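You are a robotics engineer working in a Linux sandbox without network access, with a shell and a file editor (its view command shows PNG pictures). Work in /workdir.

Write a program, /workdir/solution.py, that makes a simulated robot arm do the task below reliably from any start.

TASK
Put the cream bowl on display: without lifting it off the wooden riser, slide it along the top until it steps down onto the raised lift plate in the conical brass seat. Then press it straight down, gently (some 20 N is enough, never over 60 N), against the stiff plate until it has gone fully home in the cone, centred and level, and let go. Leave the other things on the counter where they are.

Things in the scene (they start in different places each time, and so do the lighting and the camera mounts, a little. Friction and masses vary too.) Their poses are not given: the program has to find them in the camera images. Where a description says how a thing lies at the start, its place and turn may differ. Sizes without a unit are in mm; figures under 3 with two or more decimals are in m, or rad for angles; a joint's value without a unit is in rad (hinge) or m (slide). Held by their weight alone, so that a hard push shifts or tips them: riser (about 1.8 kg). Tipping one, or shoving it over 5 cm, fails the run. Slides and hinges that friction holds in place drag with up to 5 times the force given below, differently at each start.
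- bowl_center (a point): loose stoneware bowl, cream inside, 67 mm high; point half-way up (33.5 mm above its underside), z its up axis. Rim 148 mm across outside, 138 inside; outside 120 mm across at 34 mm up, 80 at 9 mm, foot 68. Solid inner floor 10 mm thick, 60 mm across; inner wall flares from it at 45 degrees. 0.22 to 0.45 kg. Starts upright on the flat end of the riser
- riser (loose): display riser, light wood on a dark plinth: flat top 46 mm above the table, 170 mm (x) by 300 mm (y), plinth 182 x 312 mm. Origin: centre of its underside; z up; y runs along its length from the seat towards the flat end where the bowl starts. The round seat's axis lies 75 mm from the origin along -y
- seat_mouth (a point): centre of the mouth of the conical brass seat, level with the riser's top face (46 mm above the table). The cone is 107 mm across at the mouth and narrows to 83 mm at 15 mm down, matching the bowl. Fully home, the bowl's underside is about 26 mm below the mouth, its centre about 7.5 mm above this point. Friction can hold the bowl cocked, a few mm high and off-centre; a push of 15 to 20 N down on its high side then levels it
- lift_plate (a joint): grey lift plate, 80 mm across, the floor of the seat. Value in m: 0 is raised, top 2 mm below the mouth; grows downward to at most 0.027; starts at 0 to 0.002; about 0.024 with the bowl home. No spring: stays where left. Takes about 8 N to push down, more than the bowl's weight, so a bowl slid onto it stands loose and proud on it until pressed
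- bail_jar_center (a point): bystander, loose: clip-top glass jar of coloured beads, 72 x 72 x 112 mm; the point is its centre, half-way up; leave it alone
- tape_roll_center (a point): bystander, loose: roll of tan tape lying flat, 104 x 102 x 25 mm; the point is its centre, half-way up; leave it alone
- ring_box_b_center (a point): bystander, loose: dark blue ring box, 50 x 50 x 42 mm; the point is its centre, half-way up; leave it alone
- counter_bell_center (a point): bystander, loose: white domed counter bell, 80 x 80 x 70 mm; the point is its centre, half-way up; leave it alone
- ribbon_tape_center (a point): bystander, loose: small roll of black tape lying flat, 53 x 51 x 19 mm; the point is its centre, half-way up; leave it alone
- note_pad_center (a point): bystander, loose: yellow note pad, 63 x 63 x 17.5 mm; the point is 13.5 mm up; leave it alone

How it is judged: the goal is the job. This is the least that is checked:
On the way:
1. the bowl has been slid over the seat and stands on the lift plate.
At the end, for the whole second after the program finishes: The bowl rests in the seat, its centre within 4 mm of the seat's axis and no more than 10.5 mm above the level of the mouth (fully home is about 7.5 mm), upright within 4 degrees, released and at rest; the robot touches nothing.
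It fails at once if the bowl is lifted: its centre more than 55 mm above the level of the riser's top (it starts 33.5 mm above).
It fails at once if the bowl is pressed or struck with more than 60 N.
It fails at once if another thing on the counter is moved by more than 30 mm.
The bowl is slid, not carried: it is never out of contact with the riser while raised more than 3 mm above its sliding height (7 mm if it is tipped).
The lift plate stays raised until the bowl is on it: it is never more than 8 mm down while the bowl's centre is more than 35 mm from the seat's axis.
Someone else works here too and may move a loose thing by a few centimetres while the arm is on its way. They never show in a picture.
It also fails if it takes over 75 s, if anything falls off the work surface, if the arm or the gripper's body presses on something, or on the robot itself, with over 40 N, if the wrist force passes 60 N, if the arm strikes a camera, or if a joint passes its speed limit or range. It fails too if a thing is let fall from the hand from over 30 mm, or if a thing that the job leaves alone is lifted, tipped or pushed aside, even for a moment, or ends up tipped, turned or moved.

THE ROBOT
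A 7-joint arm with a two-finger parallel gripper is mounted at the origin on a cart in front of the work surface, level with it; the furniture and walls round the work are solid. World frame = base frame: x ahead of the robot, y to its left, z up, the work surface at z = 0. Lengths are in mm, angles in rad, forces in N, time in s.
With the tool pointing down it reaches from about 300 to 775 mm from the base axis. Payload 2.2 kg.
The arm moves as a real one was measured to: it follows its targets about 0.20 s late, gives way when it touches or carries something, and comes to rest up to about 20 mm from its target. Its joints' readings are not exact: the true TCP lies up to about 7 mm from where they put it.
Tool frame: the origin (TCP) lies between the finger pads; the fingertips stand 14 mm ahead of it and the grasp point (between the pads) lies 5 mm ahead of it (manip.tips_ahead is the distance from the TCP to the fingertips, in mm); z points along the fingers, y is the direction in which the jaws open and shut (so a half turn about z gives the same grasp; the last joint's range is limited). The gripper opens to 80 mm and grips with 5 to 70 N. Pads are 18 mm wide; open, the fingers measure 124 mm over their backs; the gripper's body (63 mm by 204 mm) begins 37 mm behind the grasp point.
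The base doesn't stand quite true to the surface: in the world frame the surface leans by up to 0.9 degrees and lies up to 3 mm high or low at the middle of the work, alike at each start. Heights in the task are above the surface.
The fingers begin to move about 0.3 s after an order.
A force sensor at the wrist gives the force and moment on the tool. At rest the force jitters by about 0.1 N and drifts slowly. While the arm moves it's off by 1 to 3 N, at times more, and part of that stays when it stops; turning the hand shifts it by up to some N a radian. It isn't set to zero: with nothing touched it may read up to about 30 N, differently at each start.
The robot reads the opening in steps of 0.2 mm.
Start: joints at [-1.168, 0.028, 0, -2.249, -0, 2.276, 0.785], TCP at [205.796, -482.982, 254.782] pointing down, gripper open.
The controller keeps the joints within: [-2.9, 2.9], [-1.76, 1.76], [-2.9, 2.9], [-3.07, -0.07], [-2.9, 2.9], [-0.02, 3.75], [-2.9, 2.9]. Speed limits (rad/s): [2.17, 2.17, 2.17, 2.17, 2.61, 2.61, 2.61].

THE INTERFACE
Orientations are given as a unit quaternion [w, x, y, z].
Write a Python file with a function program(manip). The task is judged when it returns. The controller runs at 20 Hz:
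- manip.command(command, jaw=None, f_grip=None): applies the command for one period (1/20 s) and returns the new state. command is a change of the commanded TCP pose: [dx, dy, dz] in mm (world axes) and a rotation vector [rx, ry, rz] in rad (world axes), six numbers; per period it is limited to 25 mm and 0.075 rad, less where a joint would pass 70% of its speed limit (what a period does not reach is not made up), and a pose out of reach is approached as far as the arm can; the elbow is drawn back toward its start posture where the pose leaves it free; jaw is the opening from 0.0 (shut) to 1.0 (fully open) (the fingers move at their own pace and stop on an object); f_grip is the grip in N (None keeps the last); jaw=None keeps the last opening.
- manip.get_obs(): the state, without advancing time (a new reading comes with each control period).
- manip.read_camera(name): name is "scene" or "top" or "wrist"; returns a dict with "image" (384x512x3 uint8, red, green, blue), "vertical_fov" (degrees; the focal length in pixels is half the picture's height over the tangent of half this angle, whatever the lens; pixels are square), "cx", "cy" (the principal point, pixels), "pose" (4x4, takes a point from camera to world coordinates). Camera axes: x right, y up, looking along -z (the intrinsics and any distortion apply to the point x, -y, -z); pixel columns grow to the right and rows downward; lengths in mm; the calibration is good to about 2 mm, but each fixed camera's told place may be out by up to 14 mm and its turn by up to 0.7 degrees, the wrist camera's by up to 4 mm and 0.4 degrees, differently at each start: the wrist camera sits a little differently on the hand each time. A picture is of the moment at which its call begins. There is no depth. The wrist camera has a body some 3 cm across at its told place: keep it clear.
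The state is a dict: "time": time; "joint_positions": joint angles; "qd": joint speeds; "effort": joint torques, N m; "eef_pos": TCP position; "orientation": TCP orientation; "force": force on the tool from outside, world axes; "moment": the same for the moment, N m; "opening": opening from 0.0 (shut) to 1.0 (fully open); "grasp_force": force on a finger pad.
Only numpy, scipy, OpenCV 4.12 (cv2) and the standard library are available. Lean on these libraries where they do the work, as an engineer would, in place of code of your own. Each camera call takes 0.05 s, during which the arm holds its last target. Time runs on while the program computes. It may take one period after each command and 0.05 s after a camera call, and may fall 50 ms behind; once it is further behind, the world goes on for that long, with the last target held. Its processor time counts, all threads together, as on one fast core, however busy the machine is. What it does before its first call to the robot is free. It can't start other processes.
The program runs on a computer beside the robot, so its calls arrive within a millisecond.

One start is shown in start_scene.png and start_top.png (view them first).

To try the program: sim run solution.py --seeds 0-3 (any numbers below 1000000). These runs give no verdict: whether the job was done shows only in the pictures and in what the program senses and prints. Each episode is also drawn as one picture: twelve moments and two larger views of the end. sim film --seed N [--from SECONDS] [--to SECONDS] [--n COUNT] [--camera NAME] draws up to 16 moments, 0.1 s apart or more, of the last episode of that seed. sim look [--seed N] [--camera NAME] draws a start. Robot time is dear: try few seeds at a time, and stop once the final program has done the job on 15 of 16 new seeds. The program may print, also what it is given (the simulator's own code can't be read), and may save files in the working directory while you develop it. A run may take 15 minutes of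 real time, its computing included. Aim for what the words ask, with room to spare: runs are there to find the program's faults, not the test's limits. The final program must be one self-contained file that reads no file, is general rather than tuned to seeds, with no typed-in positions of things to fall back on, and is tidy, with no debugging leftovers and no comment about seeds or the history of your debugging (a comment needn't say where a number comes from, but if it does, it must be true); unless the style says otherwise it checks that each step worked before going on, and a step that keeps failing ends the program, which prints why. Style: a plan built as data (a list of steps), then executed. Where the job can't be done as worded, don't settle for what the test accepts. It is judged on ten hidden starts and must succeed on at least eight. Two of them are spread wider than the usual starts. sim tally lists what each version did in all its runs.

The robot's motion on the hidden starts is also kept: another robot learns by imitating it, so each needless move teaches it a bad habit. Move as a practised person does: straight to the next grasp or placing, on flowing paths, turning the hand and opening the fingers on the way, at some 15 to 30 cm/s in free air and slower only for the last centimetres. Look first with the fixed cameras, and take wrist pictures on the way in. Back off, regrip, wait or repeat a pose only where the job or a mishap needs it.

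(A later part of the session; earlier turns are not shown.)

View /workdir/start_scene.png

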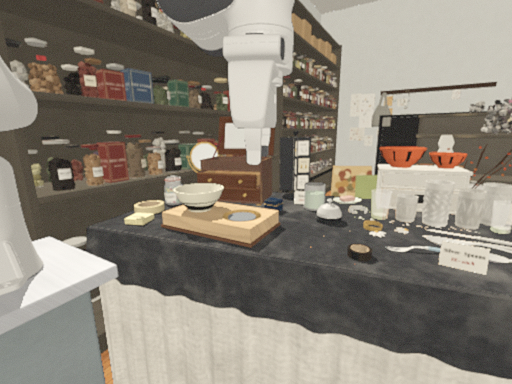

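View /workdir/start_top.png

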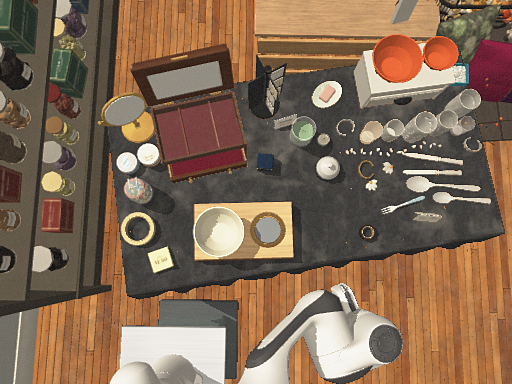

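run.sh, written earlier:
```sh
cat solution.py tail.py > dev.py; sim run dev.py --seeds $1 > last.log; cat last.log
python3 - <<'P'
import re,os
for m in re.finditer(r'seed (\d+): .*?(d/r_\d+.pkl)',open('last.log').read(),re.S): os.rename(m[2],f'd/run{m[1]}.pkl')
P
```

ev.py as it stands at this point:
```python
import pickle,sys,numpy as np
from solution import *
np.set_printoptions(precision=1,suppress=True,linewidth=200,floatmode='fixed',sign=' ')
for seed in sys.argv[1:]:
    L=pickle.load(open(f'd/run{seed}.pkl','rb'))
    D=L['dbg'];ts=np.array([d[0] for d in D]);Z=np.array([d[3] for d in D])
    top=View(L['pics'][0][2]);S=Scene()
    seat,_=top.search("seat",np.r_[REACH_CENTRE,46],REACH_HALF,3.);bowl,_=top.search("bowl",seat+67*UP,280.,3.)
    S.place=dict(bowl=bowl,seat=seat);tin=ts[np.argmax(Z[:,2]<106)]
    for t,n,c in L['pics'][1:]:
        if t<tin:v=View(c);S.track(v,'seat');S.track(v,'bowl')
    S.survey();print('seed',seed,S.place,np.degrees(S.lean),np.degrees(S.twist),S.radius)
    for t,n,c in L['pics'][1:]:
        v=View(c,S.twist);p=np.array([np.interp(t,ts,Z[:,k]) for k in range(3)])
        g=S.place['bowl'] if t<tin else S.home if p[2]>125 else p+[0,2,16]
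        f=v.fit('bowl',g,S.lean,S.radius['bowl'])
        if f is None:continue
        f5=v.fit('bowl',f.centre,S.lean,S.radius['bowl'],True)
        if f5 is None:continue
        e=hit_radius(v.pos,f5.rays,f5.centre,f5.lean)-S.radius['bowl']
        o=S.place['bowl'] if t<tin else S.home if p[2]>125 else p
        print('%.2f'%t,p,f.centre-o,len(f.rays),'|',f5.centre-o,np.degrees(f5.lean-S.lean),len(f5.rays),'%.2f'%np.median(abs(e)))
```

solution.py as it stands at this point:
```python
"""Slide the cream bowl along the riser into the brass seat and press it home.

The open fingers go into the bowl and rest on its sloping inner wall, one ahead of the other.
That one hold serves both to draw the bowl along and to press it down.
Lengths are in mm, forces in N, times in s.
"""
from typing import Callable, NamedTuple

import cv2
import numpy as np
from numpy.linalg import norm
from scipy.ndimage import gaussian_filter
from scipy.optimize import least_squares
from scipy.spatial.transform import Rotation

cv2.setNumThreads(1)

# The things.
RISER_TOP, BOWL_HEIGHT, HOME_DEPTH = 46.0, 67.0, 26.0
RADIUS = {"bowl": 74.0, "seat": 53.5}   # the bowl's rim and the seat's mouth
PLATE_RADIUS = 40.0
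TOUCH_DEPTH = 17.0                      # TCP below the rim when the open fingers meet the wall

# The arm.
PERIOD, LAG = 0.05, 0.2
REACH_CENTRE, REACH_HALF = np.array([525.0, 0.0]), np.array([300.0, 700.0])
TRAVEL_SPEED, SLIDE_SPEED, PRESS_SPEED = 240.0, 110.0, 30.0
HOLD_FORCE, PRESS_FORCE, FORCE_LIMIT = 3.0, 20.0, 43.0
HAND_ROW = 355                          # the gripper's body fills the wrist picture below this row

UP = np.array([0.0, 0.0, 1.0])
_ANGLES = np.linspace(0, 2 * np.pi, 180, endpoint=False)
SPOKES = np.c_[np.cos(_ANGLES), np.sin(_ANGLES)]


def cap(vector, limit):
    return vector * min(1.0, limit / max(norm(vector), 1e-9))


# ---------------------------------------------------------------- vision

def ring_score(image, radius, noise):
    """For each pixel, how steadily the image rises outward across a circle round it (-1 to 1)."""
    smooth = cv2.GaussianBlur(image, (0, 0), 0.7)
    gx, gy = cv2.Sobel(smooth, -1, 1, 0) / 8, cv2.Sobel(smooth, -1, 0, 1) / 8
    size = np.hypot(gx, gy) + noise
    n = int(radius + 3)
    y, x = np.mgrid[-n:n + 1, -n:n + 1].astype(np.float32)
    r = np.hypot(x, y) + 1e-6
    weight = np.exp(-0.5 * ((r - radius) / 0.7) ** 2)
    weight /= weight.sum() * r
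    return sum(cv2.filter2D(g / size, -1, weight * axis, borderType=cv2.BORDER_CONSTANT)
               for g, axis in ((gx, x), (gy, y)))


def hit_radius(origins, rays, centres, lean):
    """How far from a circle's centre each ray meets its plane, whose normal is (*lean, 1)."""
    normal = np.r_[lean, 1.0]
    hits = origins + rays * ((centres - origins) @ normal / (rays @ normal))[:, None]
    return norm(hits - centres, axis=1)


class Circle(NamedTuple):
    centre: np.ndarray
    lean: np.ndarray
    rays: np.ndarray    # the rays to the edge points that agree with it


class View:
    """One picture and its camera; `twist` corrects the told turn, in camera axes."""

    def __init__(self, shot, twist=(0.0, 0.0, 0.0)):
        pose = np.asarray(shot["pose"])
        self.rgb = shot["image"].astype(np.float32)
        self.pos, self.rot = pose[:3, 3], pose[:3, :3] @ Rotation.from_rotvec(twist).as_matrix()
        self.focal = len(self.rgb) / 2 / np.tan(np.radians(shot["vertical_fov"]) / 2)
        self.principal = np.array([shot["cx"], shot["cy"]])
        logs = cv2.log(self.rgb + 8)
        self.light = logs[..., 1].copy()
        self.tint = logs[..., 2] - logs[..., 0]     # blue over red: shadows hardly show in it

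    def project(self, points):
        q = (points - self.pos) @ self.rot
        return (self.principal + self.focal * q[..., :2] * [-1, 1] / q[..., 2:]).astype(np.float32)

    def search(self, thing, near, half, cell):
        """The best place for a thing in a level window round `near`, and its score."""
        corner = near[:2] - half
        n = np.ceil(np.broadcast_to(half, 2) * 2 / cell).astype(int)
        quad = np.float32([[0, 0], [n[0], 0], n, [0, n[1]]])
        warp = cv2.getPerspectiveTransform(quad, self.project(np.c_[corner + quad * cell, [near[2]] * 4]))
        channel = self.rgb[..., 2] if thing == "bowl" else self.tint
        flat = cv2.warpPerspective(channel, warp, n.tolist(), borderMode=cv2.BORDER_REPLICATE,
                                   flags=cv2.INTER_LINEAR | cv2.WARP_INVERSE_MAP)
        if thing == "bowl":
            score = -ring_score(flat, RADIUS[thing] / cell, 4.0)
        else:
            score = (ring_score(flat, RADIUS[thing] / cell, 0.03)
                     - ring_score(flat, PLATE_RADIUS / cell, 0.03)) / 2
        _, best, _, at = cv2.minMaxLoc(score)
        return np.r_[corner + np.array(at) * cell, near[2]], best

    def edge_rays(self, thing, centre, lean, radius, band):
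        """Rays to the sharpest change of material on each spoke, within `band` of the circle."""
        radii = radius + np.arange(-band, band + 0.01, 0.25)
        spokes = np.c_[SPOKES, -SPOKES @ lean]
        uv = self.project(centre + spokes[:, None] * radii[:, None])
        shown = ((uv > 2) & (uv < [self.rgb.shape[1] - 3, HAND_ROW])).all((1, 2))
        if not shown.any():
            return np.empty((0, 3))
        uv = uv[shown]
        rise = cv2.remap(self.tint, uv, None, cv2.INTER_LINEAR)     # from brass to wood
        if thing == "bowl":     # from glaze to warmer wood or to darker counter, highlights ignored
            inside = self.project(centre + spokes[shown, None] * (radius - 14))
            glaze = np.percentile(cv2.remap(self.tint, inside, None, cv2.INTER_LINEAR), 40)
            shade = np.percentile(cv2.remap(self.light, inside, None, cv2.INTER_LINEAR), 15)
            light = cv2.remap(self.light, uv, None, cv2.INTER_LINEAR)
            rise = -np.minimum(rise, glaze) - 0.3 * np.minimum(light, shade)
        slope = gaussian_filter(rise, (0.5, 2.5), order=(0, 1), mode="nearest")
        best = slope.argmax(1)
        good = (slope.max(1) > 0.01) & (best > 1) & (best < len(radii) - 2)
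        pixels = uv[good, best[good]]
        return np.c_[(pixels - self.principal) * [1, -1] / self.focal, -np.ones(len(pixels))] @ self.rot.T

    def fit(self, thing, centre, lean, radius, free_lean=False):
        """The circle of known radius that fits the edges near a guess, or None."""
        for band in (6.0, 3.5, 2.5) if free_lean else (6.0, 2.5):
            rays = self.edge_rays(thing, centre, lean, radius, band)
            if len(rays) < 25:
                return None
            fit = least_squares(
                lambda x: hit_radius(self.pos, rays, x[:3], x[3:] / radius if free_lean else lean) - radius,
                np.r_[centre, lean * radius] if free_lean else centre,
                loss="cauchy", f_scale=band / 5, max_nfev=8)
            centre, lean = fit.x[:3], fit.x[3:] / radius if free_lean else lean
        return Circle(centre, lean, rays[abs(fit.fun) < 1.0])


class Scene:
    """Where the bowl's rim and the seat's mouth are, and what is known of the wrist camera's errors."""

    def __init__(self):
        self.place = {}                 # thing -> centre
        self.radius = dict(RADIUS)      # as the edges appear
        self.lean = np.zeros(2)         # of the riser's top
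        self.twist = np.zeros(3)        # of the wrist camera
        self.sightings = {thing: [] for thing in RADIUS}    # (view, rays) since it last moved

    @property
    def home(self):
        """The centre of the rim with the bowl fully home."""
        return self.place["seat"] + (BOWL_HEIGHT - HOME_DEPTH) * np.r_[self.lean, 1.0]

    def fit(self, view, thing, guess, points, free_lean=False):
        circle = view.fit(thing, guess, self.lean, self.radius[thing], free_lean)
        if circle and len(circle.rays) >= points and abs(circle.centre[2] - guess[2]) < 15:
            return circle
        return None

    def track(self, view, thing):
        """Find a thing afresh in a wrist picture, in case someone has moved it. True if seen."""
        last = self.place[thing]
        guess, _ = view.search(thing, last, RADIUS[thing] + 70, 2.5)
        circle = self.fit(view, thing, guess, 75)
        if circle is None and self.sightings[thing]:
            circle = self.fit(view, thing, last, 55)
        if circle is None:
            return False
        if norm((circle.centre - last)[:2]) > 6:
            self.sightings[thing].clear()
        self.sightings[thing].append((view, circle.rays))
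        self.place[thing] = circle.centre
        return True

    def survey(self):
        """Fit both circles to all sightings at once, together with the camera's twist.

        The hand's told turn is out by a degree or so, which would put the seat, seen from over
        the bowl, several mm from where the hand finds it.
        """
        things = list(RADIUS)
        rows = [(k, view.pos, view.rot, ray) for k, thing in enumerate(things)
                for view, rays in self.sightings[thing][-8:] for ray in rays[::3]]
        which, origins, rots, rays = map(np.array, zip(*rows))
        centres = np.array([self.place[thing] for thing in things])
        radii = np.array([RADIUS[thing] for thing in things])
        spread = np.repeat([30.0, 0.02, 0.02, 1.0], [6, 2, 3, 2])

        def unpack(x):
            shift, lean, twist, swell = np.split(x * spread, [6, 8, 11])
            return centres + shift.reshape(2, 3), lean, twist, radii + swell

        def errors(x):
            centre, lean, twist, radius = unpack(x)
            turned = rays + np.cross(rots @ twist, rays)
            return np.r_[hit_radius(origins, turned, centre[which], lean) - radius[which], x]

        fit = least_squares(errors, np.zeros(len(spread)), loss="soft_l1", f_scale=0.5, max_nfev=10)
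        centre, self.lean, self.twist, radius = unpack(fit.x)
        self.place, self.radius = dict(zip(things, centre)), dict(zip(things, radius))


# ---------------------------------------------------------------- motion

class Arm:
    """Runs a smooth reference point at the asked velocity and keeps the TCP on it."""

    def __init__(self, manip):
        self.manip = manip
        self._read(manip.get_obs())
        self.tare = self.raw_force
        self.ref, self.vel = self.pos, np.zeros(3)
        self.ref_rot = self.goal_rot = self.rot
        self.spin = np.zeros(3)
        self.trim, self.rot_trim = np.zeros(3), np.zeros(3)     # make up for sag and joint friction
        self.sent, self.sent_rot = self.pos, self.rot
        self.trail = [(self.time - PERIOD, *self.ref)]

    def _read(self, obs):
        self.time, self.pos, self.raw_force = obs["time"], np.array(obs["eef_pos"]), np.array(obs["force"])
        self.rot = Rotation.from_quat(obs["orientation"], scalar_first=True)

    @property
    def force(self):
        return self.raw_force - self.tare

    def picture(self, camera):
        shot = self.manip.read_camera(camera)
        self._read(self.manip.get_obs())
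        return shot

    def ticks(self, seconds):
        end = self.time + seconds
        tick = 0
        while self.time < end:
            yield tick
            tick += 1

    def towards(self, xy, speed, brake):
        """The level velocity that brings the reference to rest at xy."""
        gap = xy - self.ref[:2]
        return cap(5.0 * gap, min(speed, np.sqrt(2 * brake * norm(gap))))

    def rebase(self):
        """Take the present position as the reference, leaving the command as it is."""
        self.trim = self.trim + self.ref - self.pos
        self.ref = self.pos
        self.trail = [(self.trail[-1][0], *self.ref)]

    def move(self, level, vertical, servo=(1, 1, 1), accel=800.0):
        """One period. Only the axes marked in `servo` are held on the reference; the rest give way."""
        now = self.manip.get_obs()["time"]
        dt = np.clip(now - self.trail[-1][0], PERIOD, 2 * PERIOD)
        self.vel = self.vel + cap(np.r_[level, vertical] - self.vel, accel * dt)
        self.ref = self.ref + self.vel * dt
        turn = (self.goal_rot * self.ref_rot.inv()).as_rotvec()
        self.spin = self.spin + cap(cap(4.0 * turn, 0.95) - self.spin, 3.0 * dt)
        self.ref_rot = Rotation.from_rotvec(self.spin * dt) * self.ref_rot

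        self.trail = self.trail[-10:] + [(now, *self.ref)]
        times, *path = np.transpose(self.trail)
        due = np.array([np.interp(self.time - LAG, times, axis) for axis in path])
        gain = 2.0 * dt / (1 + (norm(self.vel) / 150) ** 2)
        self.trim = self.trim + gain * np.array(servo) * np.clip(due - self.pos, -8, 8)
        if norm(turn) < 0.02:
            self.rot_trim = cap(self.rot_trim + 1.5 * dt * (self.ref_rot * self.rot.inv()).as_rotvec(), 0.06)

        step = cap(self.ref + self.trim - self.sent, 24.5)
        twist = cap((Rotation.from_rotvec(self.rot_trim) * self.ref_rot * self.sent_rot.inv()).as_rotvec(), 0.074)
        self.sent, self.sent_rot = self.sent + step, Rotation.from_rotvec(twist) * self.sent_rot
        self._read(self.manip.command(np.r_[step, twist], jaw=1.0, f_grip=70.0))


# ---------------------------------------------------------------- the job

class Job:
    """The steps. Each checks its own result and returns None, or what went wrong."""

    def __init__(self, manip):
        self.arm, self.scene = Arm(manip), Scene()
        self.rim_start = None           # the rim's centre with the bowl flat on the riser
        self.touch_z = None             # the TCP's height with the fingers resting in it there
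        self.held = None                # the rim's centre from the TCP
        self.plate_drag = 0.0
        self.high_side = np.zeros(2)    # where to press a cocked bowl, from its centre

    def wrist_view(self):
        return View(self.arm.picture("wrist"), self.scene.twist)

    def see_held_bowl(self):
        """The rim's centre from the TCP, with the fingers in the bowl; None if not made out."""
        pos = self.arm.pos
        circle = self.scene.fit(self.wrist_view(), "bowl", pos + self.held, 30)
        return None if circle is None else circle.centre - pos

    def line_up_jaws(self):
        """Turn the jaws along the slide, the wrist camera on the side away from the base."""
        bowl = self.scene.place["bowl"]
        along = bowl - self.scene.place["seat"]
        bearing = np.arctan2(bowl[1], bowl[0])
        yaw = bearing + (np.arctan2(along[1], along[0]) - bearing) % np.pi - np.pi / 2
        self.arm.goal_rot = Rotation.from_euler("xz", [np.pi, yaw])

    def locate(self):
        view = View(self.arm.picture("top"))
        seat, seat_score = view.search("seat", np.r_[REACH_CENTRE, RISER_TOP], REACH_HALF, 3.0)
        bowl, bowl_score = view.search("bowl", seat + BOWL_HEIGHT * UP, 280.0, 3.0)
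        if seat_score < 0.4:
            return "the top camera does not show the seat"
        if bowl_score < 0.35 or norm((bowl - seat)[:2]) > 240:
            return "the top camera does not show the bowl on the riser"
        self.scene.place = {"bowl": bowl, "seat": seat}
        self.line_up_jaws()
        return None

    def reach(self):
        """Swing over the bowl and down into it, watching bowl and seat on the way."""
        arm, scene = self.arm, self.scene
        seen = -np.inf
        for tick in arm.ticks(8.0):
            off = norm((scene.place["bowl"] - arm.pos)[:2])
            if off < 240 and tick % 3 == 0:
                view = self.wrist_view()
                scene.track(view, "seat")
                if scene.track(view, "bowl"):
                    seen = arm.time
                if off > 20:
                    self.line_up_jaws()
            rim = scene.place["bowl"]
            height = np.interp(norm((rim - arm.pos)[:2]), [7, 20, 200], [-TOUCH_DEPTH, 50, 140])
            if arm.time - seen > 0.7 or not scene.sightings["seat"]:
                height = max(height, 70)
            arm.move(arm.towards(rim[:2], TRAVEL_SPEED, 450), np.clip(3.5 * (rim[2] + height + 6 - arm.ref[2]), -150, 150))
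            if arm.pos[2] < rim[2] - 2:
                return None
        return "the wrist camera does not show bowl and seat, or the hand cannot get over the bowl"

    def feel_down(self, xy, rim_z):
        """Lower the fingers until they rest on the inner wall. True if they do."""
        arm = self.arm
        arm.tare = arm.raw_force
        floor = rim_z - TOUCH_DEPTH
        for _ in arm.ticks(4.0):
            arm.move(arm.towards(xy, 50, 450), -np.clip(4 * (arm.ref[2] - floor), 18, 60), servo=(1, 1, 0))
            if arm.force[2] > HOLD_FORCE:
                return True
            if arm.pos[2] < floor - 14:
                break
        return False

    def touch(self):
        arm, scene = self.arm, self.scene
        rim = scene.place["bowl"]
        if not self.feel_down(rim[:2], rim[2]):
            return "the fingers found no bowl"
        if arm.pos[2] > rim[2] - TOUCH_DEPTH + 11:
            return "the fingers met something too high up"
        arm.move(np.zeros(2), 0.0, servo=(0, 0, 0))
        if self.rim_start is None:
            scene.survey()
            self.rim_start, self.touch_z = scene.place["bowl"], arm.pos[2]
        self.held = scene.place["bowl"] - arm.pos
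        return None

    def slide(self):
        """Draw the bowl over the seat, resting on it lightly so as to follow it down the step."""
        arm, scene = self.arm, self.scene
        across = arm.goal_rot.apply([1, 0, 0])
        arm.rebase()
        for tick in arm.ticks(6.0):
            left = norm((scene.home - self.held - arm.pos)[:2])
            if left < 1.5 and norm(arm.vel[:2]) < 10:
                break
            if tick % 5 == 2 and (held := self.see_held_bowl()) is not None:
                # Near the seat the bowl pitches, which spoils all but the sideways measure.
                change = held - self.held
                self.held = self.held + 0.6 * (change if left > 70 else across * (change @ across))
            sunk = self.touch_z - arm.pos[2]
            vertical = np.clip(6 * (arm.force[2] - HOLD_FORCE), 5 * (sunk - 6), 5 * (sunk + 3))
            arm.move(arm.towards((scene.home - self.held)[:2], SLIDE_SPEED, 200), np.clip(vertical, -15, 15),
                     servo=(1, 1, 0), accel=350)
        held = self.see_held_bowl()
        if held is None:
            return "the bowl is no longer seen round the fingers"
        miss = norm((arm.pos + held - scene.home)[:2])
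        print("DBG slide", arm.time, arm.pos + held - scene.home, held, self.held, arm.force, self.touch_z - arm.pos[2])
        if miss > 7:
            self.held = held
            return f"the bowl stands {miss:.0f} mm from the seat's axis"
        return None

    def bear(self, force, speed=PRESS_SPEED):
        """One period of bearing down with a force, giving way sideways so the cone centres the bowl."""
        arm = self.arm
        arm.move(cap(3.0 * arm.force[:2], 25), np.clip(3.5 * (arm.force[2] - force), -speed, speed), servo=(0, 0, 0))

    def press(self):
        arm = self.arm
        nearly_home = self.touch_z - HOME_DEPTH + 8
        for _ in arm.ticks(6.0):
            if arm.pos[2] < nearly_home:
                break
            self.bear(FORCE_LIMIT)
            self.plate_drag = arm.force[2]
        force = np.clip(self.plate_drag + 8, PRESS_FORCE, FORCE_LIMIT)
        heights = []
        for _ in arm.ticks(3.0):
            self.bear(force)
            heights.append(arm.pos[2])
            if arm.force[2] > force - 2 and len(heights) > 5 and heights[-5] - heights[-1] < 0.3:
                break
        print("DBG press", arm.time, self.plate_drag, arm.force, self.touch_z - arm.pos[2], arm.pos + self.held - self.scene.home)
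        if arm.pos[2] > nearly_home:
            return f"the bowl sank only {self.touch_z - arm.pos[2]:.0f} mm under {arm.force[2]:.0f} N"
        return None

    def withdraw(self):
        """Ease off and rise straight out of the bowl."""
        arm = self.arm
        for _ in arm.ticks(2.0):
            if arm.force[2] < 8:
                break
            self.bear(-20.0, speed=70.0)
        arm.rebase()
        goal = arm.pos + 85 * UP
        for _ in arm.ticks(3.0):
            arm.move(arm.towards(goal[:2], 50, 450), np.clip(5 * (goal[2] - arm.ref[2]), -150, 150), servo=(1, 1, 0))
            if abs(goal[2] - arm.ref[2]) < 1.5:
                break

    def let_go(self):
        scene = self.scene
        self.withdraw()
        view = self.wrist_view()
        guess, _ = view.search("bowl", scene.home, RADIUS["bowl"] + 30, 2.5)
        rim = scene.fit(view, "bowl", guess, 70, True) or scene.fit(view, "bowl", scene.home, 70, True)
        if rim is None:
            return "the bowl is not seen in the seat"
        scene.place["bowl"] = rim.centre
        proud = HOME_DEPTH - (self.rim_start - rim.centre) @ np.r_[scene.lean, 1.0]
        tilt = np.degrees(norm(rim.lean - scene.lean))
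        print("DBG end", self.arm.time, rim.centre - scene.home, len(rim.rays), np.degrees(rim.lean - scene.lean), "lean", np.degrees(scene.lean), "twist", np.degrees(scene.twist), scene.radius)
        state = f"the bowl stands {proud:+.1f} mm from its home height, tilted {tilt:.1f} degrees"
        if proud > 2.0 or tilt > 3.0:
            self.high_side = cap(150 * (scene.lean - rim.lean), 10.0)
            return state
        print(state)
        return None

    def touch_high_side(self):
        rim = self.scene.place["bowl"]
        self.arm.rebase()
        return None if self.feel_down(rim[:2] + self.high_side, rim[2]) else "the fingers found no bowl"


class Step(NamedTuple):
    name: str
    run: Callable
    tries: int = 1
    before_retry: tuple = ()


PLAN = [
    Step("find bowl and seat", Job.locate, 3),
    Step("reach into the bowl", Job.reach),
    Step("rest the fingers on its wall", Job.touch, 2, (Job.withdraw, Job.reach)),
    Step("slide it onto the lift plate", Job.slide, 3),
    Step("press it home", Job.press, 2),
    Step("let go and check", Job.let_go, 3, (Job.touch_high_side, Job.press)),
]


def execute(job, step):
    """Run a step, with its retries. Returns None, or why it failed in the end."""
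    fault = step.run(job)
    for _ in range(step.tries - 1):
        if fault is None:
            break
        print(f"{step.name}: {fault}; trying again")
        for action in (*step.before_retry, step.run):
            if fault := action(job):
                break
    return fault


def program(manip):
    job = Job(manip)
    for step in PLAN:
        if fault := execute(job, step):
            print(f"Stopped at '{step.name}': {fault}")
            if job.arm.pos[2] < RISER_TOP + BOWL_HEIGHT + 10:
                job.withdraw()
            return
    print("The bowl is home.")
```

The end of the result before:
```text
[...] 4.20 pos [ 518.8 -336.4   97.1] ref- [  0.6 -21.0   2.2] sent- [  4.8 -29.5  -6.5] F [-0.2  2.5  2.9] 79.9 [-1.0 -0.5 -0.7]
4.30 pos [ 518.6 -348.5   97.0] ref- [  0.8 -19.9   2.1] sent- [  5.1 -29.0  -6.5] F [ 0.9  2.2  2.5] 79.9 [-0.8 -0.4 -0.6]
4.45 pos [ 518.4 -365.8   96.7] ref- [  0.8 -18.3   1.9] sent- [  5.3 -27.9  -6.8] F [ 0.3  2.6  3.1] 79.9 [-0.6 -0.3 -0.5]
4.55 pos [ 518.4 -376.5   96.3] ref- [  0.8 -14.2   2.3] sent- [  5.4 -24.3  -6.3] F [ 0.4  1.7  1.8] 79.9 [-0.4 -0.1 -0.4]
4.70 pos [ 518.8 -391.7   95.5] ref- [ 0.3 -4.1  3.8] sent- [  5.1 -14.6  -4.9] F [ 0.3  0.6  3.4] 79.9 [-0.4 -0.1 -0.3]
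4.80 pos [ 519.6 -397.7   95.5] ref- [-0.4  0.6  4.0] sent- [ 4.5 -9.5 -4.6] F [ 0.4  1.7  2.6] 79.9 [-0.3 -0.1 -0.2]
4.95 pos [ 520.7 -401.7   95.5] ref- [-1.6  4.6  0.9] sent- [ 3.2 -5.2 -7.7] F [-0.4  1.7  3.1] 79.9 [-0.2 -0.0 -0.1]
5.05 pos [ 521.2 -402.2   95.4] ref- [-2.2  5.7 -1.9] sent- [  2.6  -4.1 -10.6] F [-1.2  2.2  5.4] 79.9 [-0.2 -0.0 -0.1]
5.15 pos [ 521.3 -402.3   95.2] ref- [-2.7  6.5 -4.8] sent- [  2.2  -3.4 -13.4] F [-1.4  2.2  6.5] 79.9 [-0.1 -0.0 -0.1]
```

```bash
cd /workdir; python3 - <<'E'
s=open('solution.py').read()
def rep(a,b):
    global s
    assert s.count(a)==1,a
    s=s.replace(a,b)
rep("PERIOD, LAG = 0.05, 0.2\n","PERIOD = 0.05\nFREE_LAG, DRAG_LAG = 0.2, 0.245         # the arm's delay in free air, and drawing the bowl\n")
rep("accel=800.0):","accel=800.0, lag=FREE_LAG):")
rep("self.time - LAG","self.time - lag")
rep("servo=(1, 1, 0), accel=350)","servo=(1, 1, 0), accel=350, lag=DRAG_LAG)")
rep("""        self._read(manip.get_obs())
        self.tare = self.raw_force
""","""        self.recent = deque(maxlen=4)
        self._read(manip.get_obs())
        self.zero_force()
""")
rep("""        self.time, self.pos, self.raw_force = obs["time"], np.array(obs["eef_pos"]), np.array(obs["force"])
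""","""        self.recent.append(obs)
        self.time, self.pos = obs["time"], np.array(obs["eef_pos"])
""")
rep("""    @property
    def force(self):
        return self.raw_force - self.tare
""","""    def zero_force(self):
        self.tare = np.mean([obs["force"] for obs in self.recent], axis=0)

    @property
    def force(self):
        return self.recent[-1]["force"] - self.tare

    @property
    def speed(self):
        first, last = self.recent[0], self.recent[-1]
        return norm(last["eef_pos"] - first["eef_pos"]) / max(last["time"] - first["time"], PERIOD)
""")
rep("arm.tare = arm.raw_force","arm.zero_force()")
rep("from typing","from collections import deque\nfrom typing")
rep("if left < 1.5 and norm(arm.vel[:2]) < 10:","if left < 2.0 and arm.speed < 14:")
rep("""        heights = []
""","")
rep("""            heights.append(arm.pos[2])
            if arm.force[2] > force - 2 and len(heights) > 5 and heights[-5] - heights[-1] < 0.3:
""","""            if arm.force[2] > force - 2 and arm.speed < 1.5:
""")
rep("""        pose = np.asarray(shot["pose"])
""","""        self.shot = shot
        pose = np.asarray(shot["pose"])
""")
rep("""            return np.r_[hit_radius(origins, turned, centre[which], lean) - radius[which], x]
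""","""            height = (centre[0] - centre[1]) @ np.r_[lean, 1.0]
            return np.r_[hit_radius(origins, turned, centre[which], lean) - radius[which], x,
                         np.full(4, height - BOWL_HEIGHT)]
""")
rep("""        self.place, self.radius = dict(zip(things, centre)), dict(zip(things, radius))
""","""        self.place, self.radius = dict(zip(things, centre)), dict(zip(things, radius))
        self.start_rim, self.start_views = centre[0], [view for view, _ in self.sightings["bowl"]]

    def level_lean(self, height):
        \"\"\"How the rim seemed to lean, flat on the riser, from about this height above it.\"\"\"
        nearest = sorted(self.start_views, key=lambda view: abs(view.pos[2] - self.start_rim[2] - height))
        rims = [self.fit(View(view.shot, self.twist), "bowl", self.start_rim, 70, True) for view in nearest[:2]]
        return np.mean([rim.lean for rim in rims if rim] or [self.lean], axis=0)
""")
rep("""since it last moved
""","""since it last moved
        self.start_rim, self.start_views = None, []         # the bowl before the slide
""")
rep("""        self.rim_start = None           # the rim's centre with the bowl flat on the riser
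        self.touch_z = None             # the TCP's height with the fingers resting in it there
""","""        self.touch_z = None             # the TCP's height with the fingers resting in the bowl on the riser
""")
rep("""        if self.rim_start is None:
            scene.survey()
            self.rim_start, self.touch_z = scene.place["bowl"], arm.pos[2]
""","""        scene.survey()
        self.touch_z = arm.pos[2]
""")
rep("""        proud = HOME_DEPTH - (self.rim_start - rim.centre) @ np.r_[scene.lean, 1.0]
        tilt = np.degrees(norm(rim.lean - scene.lean))
""","""        proud = rim.centre[2] - scene.home[2]
        lean = rim.lean - scene.level_lean(view.pos[2] - rim.centre[2])
        tilt = np.degrees(norm(lean))
""")
rep("np.degrees(rim.lean - scene.lean),","np.degrees(lean),")
rep("cap(150 * (scene.lean - rim.lean), 10.0)","cap(-100 * lean, 6.0)")
rep("proud > 2.0 or","proud > 2.7 or")
open('solution.py','w').write(s)
E
cat >> tail.py <<'E'
_bear=Job.bear;_n=[0]
def bear(j,*a,**k):
    _bear(j,*a,**k);_n[0]+=1
    if _n[0]%6==0:j.arm.picture('wrist')
Job.bear=bear
E
cat > ev.py <<'E'
import pickle,sys,numpy as np
from solution import *
np.set_printoptions(precision=1,suppress=True,linewidth=200,floatmode='fixed',sign=' ')
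for seed in sys.argv[1:]:
    L=pickle.load(open(f'd/run{seed}.pkl','rb'))
    D=L['dbg'];ts=np.array([d[0] for d in D]);Z=np.array([d[3] for d in D])
    top=View(L['pics'][0][2]);S=Scene()
    seat,_=top.search("seat",np.r_[REACH_CENTRE,46],REACH_HALF,3.);bowl,_=top.search("bowl",seat+67*UP,280.,3.)
    S.place=dict(bowl=bowl,seat=seat);tin=ts[np.argmax(Z[:,2]<106)]
    for t,n,c in L['pics'][1:]:
        if t<tin:v=View(c);S.track(v,'seat');S.track(v,'bowl')
    S.survey();print('seed',seed);ref=None
    for t,n,c in L['pics'][1:]:
        if t<tin:continue
        v=View(c,S.twist);p=np.array([np.interp(t,ts,Z[:,k]) for k in range(3)])
        if p[2]>125:continue
        f=v.fit('bowl',p+[0,2,16],S.lean,S.radius['bowl'],True)
        if f is None:continue
        if ref is None:ref=f
        d=D[abs(ts-t).argmin()]
        print('%.2f'%t,'rim-home',f.centre-S.home,'held',f.centre-p,'lean',np.degrees(f.lean-ref.lean),len(f.rays),'F',d[4],'rot',np.degrees(d[7]))
E
bash run.sh 4-7; python3 ev.py 4 5 6 7
```

```text
seed 4: ran (12.45 s)
  peaks (forces smoothed over 0.04 s; joint_speed as a share of its limit): {'wrist_N': 21.63, 'joint_speed': 0.22}
  printed:
    first seat 0.8 [  9.3 -12.4   3.3]
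    first bowl 1.2 [ 6.5 -7.  -6.7]
    DBG slide 7.45 [ 2.3 -0.4 21.3] [1.7 3.8 8.3] [ 0.   2.6 11.5] [0.4 0.9 2.9] 2.30286475238006
    DBG press 9.7 9.115114430995948 [-4.1  2.9 21.1] 26.668575004707648 [-3.4 -0.   0.1]
    DBG end 11.15 [-1.2  0.5  0.7] 166 [-0.9 -2.5] lean [ 0.1 -0.3] twist [ 0.3  1.1 -0.5] {'bowl': 74.3534301494926, 'seat': 55.27756378777234}
    the bowl stands +0.7 mm from its home height, tilted 2.7 degrees
    The bowl is home.
    d/r_383831.pkl
seed 5: ran (12.8 s, 0.05 s of it while the program computed)
  peaks (forces smoothed over 0.04 s; joint_speed as a share of its limit): {'wrist_N': 22.12, 'joint_speed': 0.22}
  printed:
    first seat 0.95 [ -0.2 -10.8   3.3]
    first bowl 1.15 [ 1.9 -9.8  2.6]
    DBG slide 7.75 [ 3.4  0.4 26.5] [ 4.1  2.2 12.7] [ 1.7  0.8 14.8] [0.3 1.1 2. ] 1.114454612607787
    DBG press 10.2 8.010266484765609 [-4.6  2.9 21.1] 28.669996900921262 [-6.4  1.1  1. ]
    DBG end 11.45 [-3.2  0.3  2.4] 158 [-2. -1.] lean [ 0.4 -1.1] twist [0.3 0.9 0.1] {'bowl': 74.40403556649657, 'seat': 55.199877601539534}
    the bowl stands +2.4 mm from its home height, tilted 2.2 degrees
    The bowl is home.
    d/r_360861.pkl
seed 6: ran (13.15 s, 0.05 s of it while the program computed)
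  peaks (forces smoothed over 0.04 s; joint_speed as a share of its limit): {'wrist_N': 18.72, 'joint_speed': 0.22}
  printed:
    first seat 0.8 [-5.7 -1.3  7.2]
    first bowl 1.0 [-3.2 -1.2  4.5]
    DBG slide 8.1 [-1.5 -1.4 21.7] [-1.2  0.6 16.6] [-1.3  1.1 17.8] [-0.3 -1.1  3. ] 3.959261008568106
    DBG press 10.4 9.34358897042812 [-2.2  1.8 18.5] 28.63199893313319 [-1.7  0.6 -1.8]
    DBG end 11.8 [-1.4 -0.2  0. ] 167 [0.6 1.5] lean [ 0.2 -0.5] twist [ 0.3  0.9 -0.4] {'bowl': 74.46864958412623, 'seat': 54.516343443303306}
    the bowl stands +0.0 mm from its home height, tilted 1.6 degrees
    The bowl is home.
    d/r_365123.pkl
seed 7: ran (13.1 s)
  peaks (forces smoothed over 0.04 s; joint_speed as a share of its limit): {'wrist_N': 21.92, 'joint_speed': 0.22}
  printed:
    first seat 0.95 [-7.8 -5.1  8.9]
    first bowl 1.15 [-5.8 -2.7  1.8]
    DBG slide 7.8 [ 0.3 -1.6 21.2] [ 1.6  5.6 14.1] [ 1.4  5.3 15.7] [ 1.6 -0.3  3. ] 3.956072524331745
    DBG press 10.35 8.125920924059646 [-3.   2.8 19.9] 28.41386064802211 [-2.3  1.1 -1.7]
    DBG end 11.8 [-2.8  0.7 -0.4] 162 [-0.2 -0.8] lean [ 0.2 -0.2] twist [ 0.7  1.1 -0.2] {'bowl': 74.58268963726564, 'seat': 54.58064910538018}
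    the bowl stands -0.4 mm from its home height, tilted 0.9 degrees
    The bowl is home.
    d/r_379326.pkl
seed 4 drawn, picture: /workdir/pics/film_24_4.png
seed 5 drawn, picture: /workdir/pics/film_24_5.png
seed 6 drawn, picture: /workdir/pics/film_24_6.png
seed 7 drawn, picture: /workdir/pics/film_24_7.png
4 run
seed 4
3.05 rim-home [  11.6  143.1   28.6] held [-1.2  1.9 13.4] lean [ 0.0  0.0] 50 F [-2.3  1.6  5.8] rot [ 0.0  0.1  0.2]
3.35 rim-home [  12.0  136.5   29.1] held [-1.0  1.8 13.7] lean [ 0.6 -0.4] 47 F [ 1.1  3.1  2.6] rot [-0.4  0.1 -0.2]
3.65 rim-home [  11.7  106.8   26.3] held [-0.4  2.6 10.8] lean [-1.5  3.3] 43 F [ 0.1  2.8  1.6] rot [-1.3 -0.4 -0.6]
3.95 rim-home [  5.2  67.3  51.7] held [-2.9 -0.7 36.5] lean [ -2.5 -14.1] 27 F [-0.4  1.7  2.2] rot [-1.1 -0.5 -0.4]
4.25 rim-home [  3.8  37.2  29.7] held [-0.8  1.8 14.8] lean [ 1.7 -0.6] 57 F [ 0.4  1.8  2.2] rot [-0.6 -0.2 -0.2]
4.55 rim-home [  1.1   7.8  24.5] held [-0.5  2.1 11.9] lean [-1.2 -2.3] 56 F [ 0.3  2.5  3.7] rot [-0.4 -0.1 -0.1]
4.85 rim-home [-0.7 -5.0 50.8] held [-3.2 -1.5 38.2] lean [ -8.9 -18.1] 22 F [-0.1  1.9  4.1] rot [-0.2 -0.1  0.0]
5.15 rim-home [ 0.8 -2.8 44.3] held [-1.3  0.8 31.6] lean [ -1.5 -13.6] 30 F [-0.0  2.6  4.2] rot [-0.0 -0.1  0.0]
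5.45 rim-home [-0.1 -6.7 50.4] held [-2.1 -2.8 37.7] lean [ -0.3 -22.7] 47 F [ 0.1  2.7  4.3] rot [ 0.1 -0.2  0.0]
5.75 rim-home [-0.0 -5.4 52.3] held [-1.8 -1.3 39.5] lean [  1.6 -16.8] 25 F [ 0.5  2.5  4.1] rot [ 0.2 -0.2  0.0]
6.05 rim-home [-1.1 -6.3 51.8] held [-2.3 -1.6 38.8] lean [ -2.4 -22.6] 51 F [ 0.9  2.2  3.1] rot [ 0.2 -0.2 -0.0]
6.35 rim-home [ 0.4 -2.8 25.2] held [-0.9  1.8 12.3] lean [-1.4 -3.2] 55 F [ 0.6  1.7  3.0] rot [ 0.1 -0.1  0.0]
6.65 rim-home [ 0.1 -3.4 43.4] held [-1.3  1.1 30.5] lean [ -3.0 -15.1] 50 F [ 0.8  1.7  3.1] rot [ 0.0 -0.0  0.0]
6.95 rim-home [-0.4 -4.3 48.1] held [-1.8  0.2 35.2] lean [ -2.9 -18.8] 52 F [ 0.9  1.6  3.0] rot [-0.0 -0.0 -0.0]
7.25 rim-home [ 0.1 -3.3 27.4] held [-1.1  1.1 14.5] lean [-0.1 -5.2] 55 F [ 1.2  1.1  2.7] rot [-0.0  0.0  0.0]
7.75 rim-home [ 2.1 -2.2 26.0] held [  3.3   1.1  14.2] lean [-1.1 -3.2] 59 F [ 1.4 -0.0  3.7] rot [ 0.1  0.3  0.0]
8.10 rim-home [ 2.2 -2.3 26.5] held [  3.3   0.8  15.1] lean [-0.6 -3.8] 58 F [ 1.2 -0.2  6.5] rot [ 0.0  0.3  0.0]
8.45 rim-home [ 2.7 -1.9 22.5] held [  3.6   1.0  14.3] lean [-0.9 -3.0] 59 F [-0.1  0.5  9.1] rot [-0.0  0.1 -0.0]
8.80 rim-home [ 2.7 -1.5 11.6] held [  3.6   1.2  13.8] lean [-1.0 -2.3] 59 F [ 1.0 -0.2  9.3] rot [-0.1 -0.0 -0.0]
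9.15 rim-home [ 0.6 -1.6  5.8] held [  2.6   1.1  14.4] lean [-2.5 -2.7] 59 F [-1.2  0.9 13.8] rot [-0.0  0.0  0.0]
9.50 rim-home [-1.9 -1.5  3.6] held [  1.5   1.2  14.6] lean [-4.7 -2.7] 56 F [-2.8  1.7 17.1] rot [ 0.1  0.1  0.0]
9.85 rim-home [-2.1 -1.0  2.4] held [  1.4   1.5  13.8] lean [-5.7 -1.7] 56 F [-3.0  1.7 19.1] rot [-0.0 -0.0  0.0]
seed 5
3.20 rim-home [-12.5 143.1  29.0] held [-1.7  0.5 14.2] lean [ 0.0  0.0] 49 F [-2.2  1.6  5.6] rot [-0.1  0.1  0.2]
3.50 rim-home [-11.2 136.4  28.6] held [-1.7  0.7 13.6] lean [-0.4  0.6] 48 F [-0.8  2.2  1.0] rot [-0.5 -0.0 -0.3]
3.80 rim-home [ -6.6 106.4  27.1] held [-1.2  0.9 12.8] lean [-1.8  1.9] 47 F [-0.2  2.3  3.4] rot [-1.4 -0.6 -0.6]
4.10 rim-home [-4.2 70.9 26.2] held [-1.2  0.8 12.0] lean [-2.8  1.9] 58 F [-0.8  2.6  3.3] rot [-1.1 -0.6 -0.4]
4.40 rim-home [-2.6 37.0 26.9] held [-1.2  0.7 13.1] lean [-1.0  1.1] 59 F [ 0.6  2.1  2.9] rot [-0.5 -0.1 -0.2]
4.70 rim-home [  0.2   8.5  25.1] held [-0.8  1.1 11.9] lean [-1.4  0.6] 59 F [-0.5  1.9  3.2] rot [-0.3 -0.0 -0.1]
5.00 rim-home [ 1.2 -3.9 58.1] held [-1.9 -2.0 44.9] lean [  2.5 -20.6] 24 F [-1.4  2.2  3.7] rot [-0.2  0.0 -0.0]
5.30 rim-home [ 0.5 -2.3 58.6] held [-2.4 -0.3 45.4] lean [ -1.7 -15.6] 21 F [-0.7  2.2  3.7] rot [ 0.0 -0.0  0.0]
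5.60 rim-home [ 1.0 -5.7 59.1] held [-1.9 -3.5 45.9] lean [  3.6 -24.7] 38 F [-0.3  2.2  4.1] rot [ 0.1 -0.1  0.0]
6.50 rim-home [ 1.4 -3.1 53.6] held [-1.3 -0.9 40.3] lean [  3.6 -17.7] 31 F [-0.0  2.5  3.1] rot [ 0.1 -0.1  0.0]
6.80 rim-home [ 1.5 -2.9 55.5] held [-1.2 -0.8 42.2] lean [  5.0 -15.2] 23 F [-0.2  2.4  3.0] rot [ 0.1 -0.0  0.0]
7.40 rim-home [ 3.7 -0.8 24.8] held [  2.8   2.0  11.3] lean [-1.9  0.9] 53 F [-0.1  1.1  3.2] rot [-0.0  0.1 -0.0]
7.70 rim-home [  3.7   0.5  25.1] held [  4.0   2.5  11.1] lean [-1.3  1.5] 51 F [ 0.3  0.8  2.3] rot [ 0.0  0.2  0.0]
8.05 rim-home [  3.6   1.1  24.0] held [  6.6   1.5  12.6] lean [-2.4  2.9] 50 F [ 1.7 -0.4  2.8] rot [ 0.3  0.5 -0.0]
8.40 rim-home [  3.6   1.0  24.4] held [  6.5   1.4  13.5] lean [-1.8  2.4] 50 F [ 0.2  0.5  7.2] rot [ 0.1  0.3 -0.1]
8.75 rim-home [  3.6   1.2  19.7] held [  6.6   1.4  13.8] lean [-1.5  2.2] 50 F [ 1.0 -0.3  8.0] rot [-0.0  0.0 -0.1]
9.45 rim-home [ 1.9  1.0  7.6] held [  5.9   1.2  14.8] lean [-2.1  1.7] 53 F [-2.2  1.1 13.9] rot [-0.1 -0.0 -0.1]
9.80 rim-home [-1.5  1.0  3.6] held [  5.0   1.3  14.8] lean [-4.0  1.9] 57 F [-3.2  1.4 15.9] rot [-0.0  0.2  0.0]
10.15 rim-home [-3.4  1.5  4.1] held [  4.6   1.3  17.8] lean [-1.1  0.7] 56 F [-4.9  3.3 21.5] rot [-0.1  0.0  0.1]
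10.50 rim-home [-3.2  2.2  0.3] held [  5.2   1.6  13.7] lean [-5.2  3.1] 58 F [ 0.4 -0.3  9.3] rot [-0.2 -0.2  0.1]
seed 6
3.35 rim-home [-15.9 126.4  28.3] held [-2.5 -0.2 19.3] lean [ 0.0  0.0] 45 F [-0.2  1.5  3.7] rot [-0.2 -0.1  0.7]
3.65 rim-home [-15.1 118.2  28.7] held [-2.6 -0.1 19.7] lean [ 0.4  0.1] 45 F [-0.7  1.6  1.6] rot [-0.7 -0.2  0.2]
3.95 rim-home [-10.2  88.4  25.3] held [-2.4  0.6 16.9] lean [-2.1  2.8] 45 F [ 0.7  2.0  2.4] rot [-1.4 -0.7 -0.0]
4.25 rim-home [-7.1 53.7 28.0] held [-2.6 -0.1 19.8] lean [ 0.4  0.3] 57 F [ 0.4  1.8  2.6] rot [-1.0 -0.4 -0.1]
4.55 rim-home [-3.7 21.0 24.4] held [-2.1 -0.1 18.7] lean [-0.4 -0.5] 57 F [-1.2  1.7  3.2] rot [-0.4  0.0 -0.1]
5.75 rim-home [ 0.3 -7.8 64.1] held [-2.3 -5.1 58.5] lean [  6.9 -28.2] 37 F [ 0.5  1.6  4.1] rot [ 0.1 -0.1  0.1]
6.05 rim-home [-0.1 -9.4 50.0] held [-2.1 -5.8 44.4] lean [  7.8 -20.1] 28 F [ 0.7  1.6  4.3] rot [ 0.1 -0.1  0.0]
6.35 rim-home [-1.0 -5.5 59.7] held [-2.5 -1.3 54.0] lean [  1.5 -24.5] 40 F [ 0.8  1.7  3.4] rot [ 0.1 -0.1 -0.0]
6.65 rim-home [-0.5 -1.5 47.6] held [-1.5  3.3 41.9] lean [ -2.3 -14.0] 42 F [ 0.6  1.3  2.8] rot [ 0.1 -0.1 -0.0]
6.95 rim-home [-1.9 -4.6 23.8] held [-2.2 -0.2 18.3] lean [-1.4 -0.3] 57 F [ 1.1  0.7  2.8] rot [ 0.1 -0.0 -0.0]
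7.25 rim-home [-2.5 -4.4 24.2] held [-2.1 -0.4 19.1] lean [-0.9 -0.6] 57 F [ 0.8 -0.2  2.6] rot [ 0.0  0.1  0.0]
7.55 rim-home [-2.1 -3.5 23.0] held [-1.7 -0.0 17.9] lean [-1.0  0.5] 57 F [ 0.5 -0.9  2.8] rot [ 0.0  0.2  0.1]
7.85 rim-home [-2.1 -2.9 23.7] held [-1.7 -0.2 18.6] lean [-0.5 -0.1] 57 F [ 0.1 -0.8  3.1] rot [ 0.0  0.2  0.0]
8.05 rim-home [-1.9 -2.2 23.3] held [-1.6 -0.1 18.2] lean [-0.7  0.4] 57 F [-0.0 -0.9  3.0] rot [ 0.0  0.2  0.0]
8.40 rim-home [-2.2 -2.1 24.5] held [-1.8 -0.5 19.7] lean [ 0.3 -0.7] 57 F [ 0.6 -1.0  4.7] rot [ 0.1  0.2 -0.0]
8.75 rim-home [-1.9 -1.4 22.9] held [-1.6  0.0 18.7] lean [-0.6  0.6] 57 F [-0.5  0.1  9.4] rot [-0.0  0.1 -0.1]
9.10 rim-home [-2.2 -1.0 18.8] held [-1.6  0.0 18.7] lean [-0.6  0.8] 57 F [ 0.2 -0.3  9.6] rot [-0.2 -0.2 -0.1]
9.45 rim-home [-2.6 -1.0  9.7] held [-1.8 -0.2 19.9] lean [-0.5  0.0] 57 F [ 1.2 -1.0  9.4] rot [-0.2 -0.3 -0.0]
9.80 rim-home [-2.0 -0.5  0.2] held [-1.5  0.1 19.6] lean [-0.5  0.6] 57 F [-1.4  1.2 16.7] rot [-0.2 -0.4  0.0]
10.15 rim-home [-1.9 -0.7  1.2] held [-1.5 -0.2 20.7] lean [ 0.5 -0.3] 57 F [-2.1  2.0 17.0] rot [-0.2 -0.4  0.0]
10.50 rim-home [-1.9 -0.5  0.8] held [-1.5 -0.1 20.4] lean [ 0.3  0.2] 57 F [-2.1  1.8 18.7] rot [-0.2 -0.3  0.0]
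10.85 rim-home [-1.8 -0.5  0.5] held [-1.5 -0.0 19.6] lean [-0.2  0.6] 57 F [-0.5  0.3  9.5] rot [-0.2 -0.4 -0.0]
seed 7
3.30 rim-home [ -5.7 162.2  27.2] held [-1.1  5.1 16.3] lean [ 0.0  0.0] 57 F [-1.8  0.8  5.4] rot [-0.3  0.0  0.2]
3.60 rim-home [ -4.9 156.4  26.5] held [-1.0  5.3 15.3] lean [-0.8  0.7] 57 F [-0.6  2.8  1.4] rot [-0.7 -0.0 -0.2]
3.90 rim-home [ -2.0 126.5  27.3] held [-0.7  5.4 16.4] lean [ 0.1  0.6] 47 F [-0.8  1.5  3.8] rot [-1.3 -0.6 -0.6]
4.20 rim-home [-2.2 90.2 25.8] held [-0.7  5.4 15.2] lean [-1.0  1.0] 43 F [-0.2  0.7  2.8] rot [-0.9 -0.5 -0.5]
4.50 rim-home [-1.2 55.9 27.2] held [-0.8  5.1 16.7] lean [ 0.6 -0.6] 57 F [-0.3  2.0  2.4] rot [-0.6 -0.2 -0.2]
4.80 rim-home [-0.5 23.6 26.7] held [-0.8  5.1 16.8] lean [ 0.9 -0.7] 57 F [-0.6  1.4  3.4] rot [-0.2  0.0 -0.1]
5.10 rim-home [  2.3   1.7  25.8] held [  0.6   4.3  18.3] lean [ 0.5 -4.8] 56 F [-0.6  1.8  3.9] rot [-0.2  0.0 -0.1]
5.40 rim-home [ 5.1 -3.6 33.3] held [  2.1   2.0  25.8] lean [ 9.6 -9.5] 50 F [-0.5  1.6  3.3] rot [-0.1 -0.0  0.0]
5.70 rim-home [ 3.3 -2.1 26.8] held [  0.5   3.8  19.3] lean [ 1.2 -6.1] 57 F [ 0.1  1.7  3.6] rot [ 0.1 -0.1  0.1]
6.00 rim-home [ 4.6 -2.9 33.1] held [  2.1   3.3  25.7] lean [ 9.2 -7.2] 48 F [ 0.6  1.9  4.2] rot [ 0.2 -0.2  0.1]
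6.30 rim-home [ 2.3 -3.0 26.3] held [  0.4   4.0  18.7] lean [ 0.2 -5.7] 55 F [ 0.6  1.8  4.2] rot [ 0.2 -0.2  0.1]
6.60 rim-home [ 3.1 -3.9 32.1] held [  2.0   4.1  24.4] lean [ 8.2 -5.4] 47 F [ 0.9  1.4  3.6] rot [ 0.1 -0.2  0.0]
6.90 rim-home [ 1.3 -4.2 25.1] held [  0.5   4.3  17.4] lean [-0.2 -4.5] 56 F [ 0.8  1.4  3.0] rot [ 0.1 -0.1 -0.0]
7.20 rim-home [ 1.3 -4.2 25.7] held [  0.6   4.0  18.1] lean [ 0.3 -5.1] 56 F [ 1.1  0.9  2.9] rot [ 0.0 -0.0  0.0]
7.50 rim-home [ 0.8 -3.1 24.7] held [  1.0   4.5  17.5] lean [-0.5 -3.5] 55 F [ 1.4  0.0  2.5] rot [ 0.0  0.1  0.0]
7.75 rim-home [-0.0 -2.5 23.2] held [  1.1   4.8  16.1] lean [-1.5 -2.3] 56 F [ 1.7 -0.2  2.6] rot [ 0.0  0.2  0.0]
8.10 rim-home [-0.8 -2.1 23.8] held [  1.2   4.6  17.1] lean [-0.6 -2.7] 57 F [ 1.8 -0.8  4.1] rot [ 0.1  0.3 -0.0]
8.45 rim-home [-0.3 -1.7 23.0] held [  1.4   4.8  16.9] lean [-1.1 -2.1] 56 F [ 0.5  0.0  8.6] rot [-0.0  0.1 -0.0]
8.80 rim-home [-0.4 -1.6 19.0] held [  1.4   4.7  17.3] lean [-0.8 -2.4] 57 F [ 0.5 -0.4  8.9] rot [-0.1 -0.1 -0.0]
9.15 rim-home [-0.4 -1.1  8.8] held [  1.6   4.8  17.7] lean [-0.4 -2.2] 57 F [ 1.8 -0.8  8.8] rot [-0.2 -0.2  0.0]
9.50 rim-home [-1.2 -0.9  3.2] held [  1.0   4.8  17.9] lean [-1.0 -2.3] 56 F [-2.5  1.6 14.3] rot [-0.2 -0.2  0.0]
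9.85 rim-home [-1.4 -0.5  2.3] held [  1.0   5.0  17.4] lean [-1.4 -1.9] 56 F [-3.1  2.7 17.3] rot [-0.2 -0.1  0.1]
10.20 rim-home [-3.0  0.5  0.7] held [  0.7   4.7  18.0] lean [-1.3 -2.7] 55 F [-2.6  2.1 18.5] rot [-0.0  0.0  0.1]
10.55 rim-home [-2.9  0.5  1.0] held [  0.8   4.5  18.4] lean [-1.0 -2.9] 55 F [-2.0  1.5 17.9] rot [-0.1 -0.1  0.1]
```

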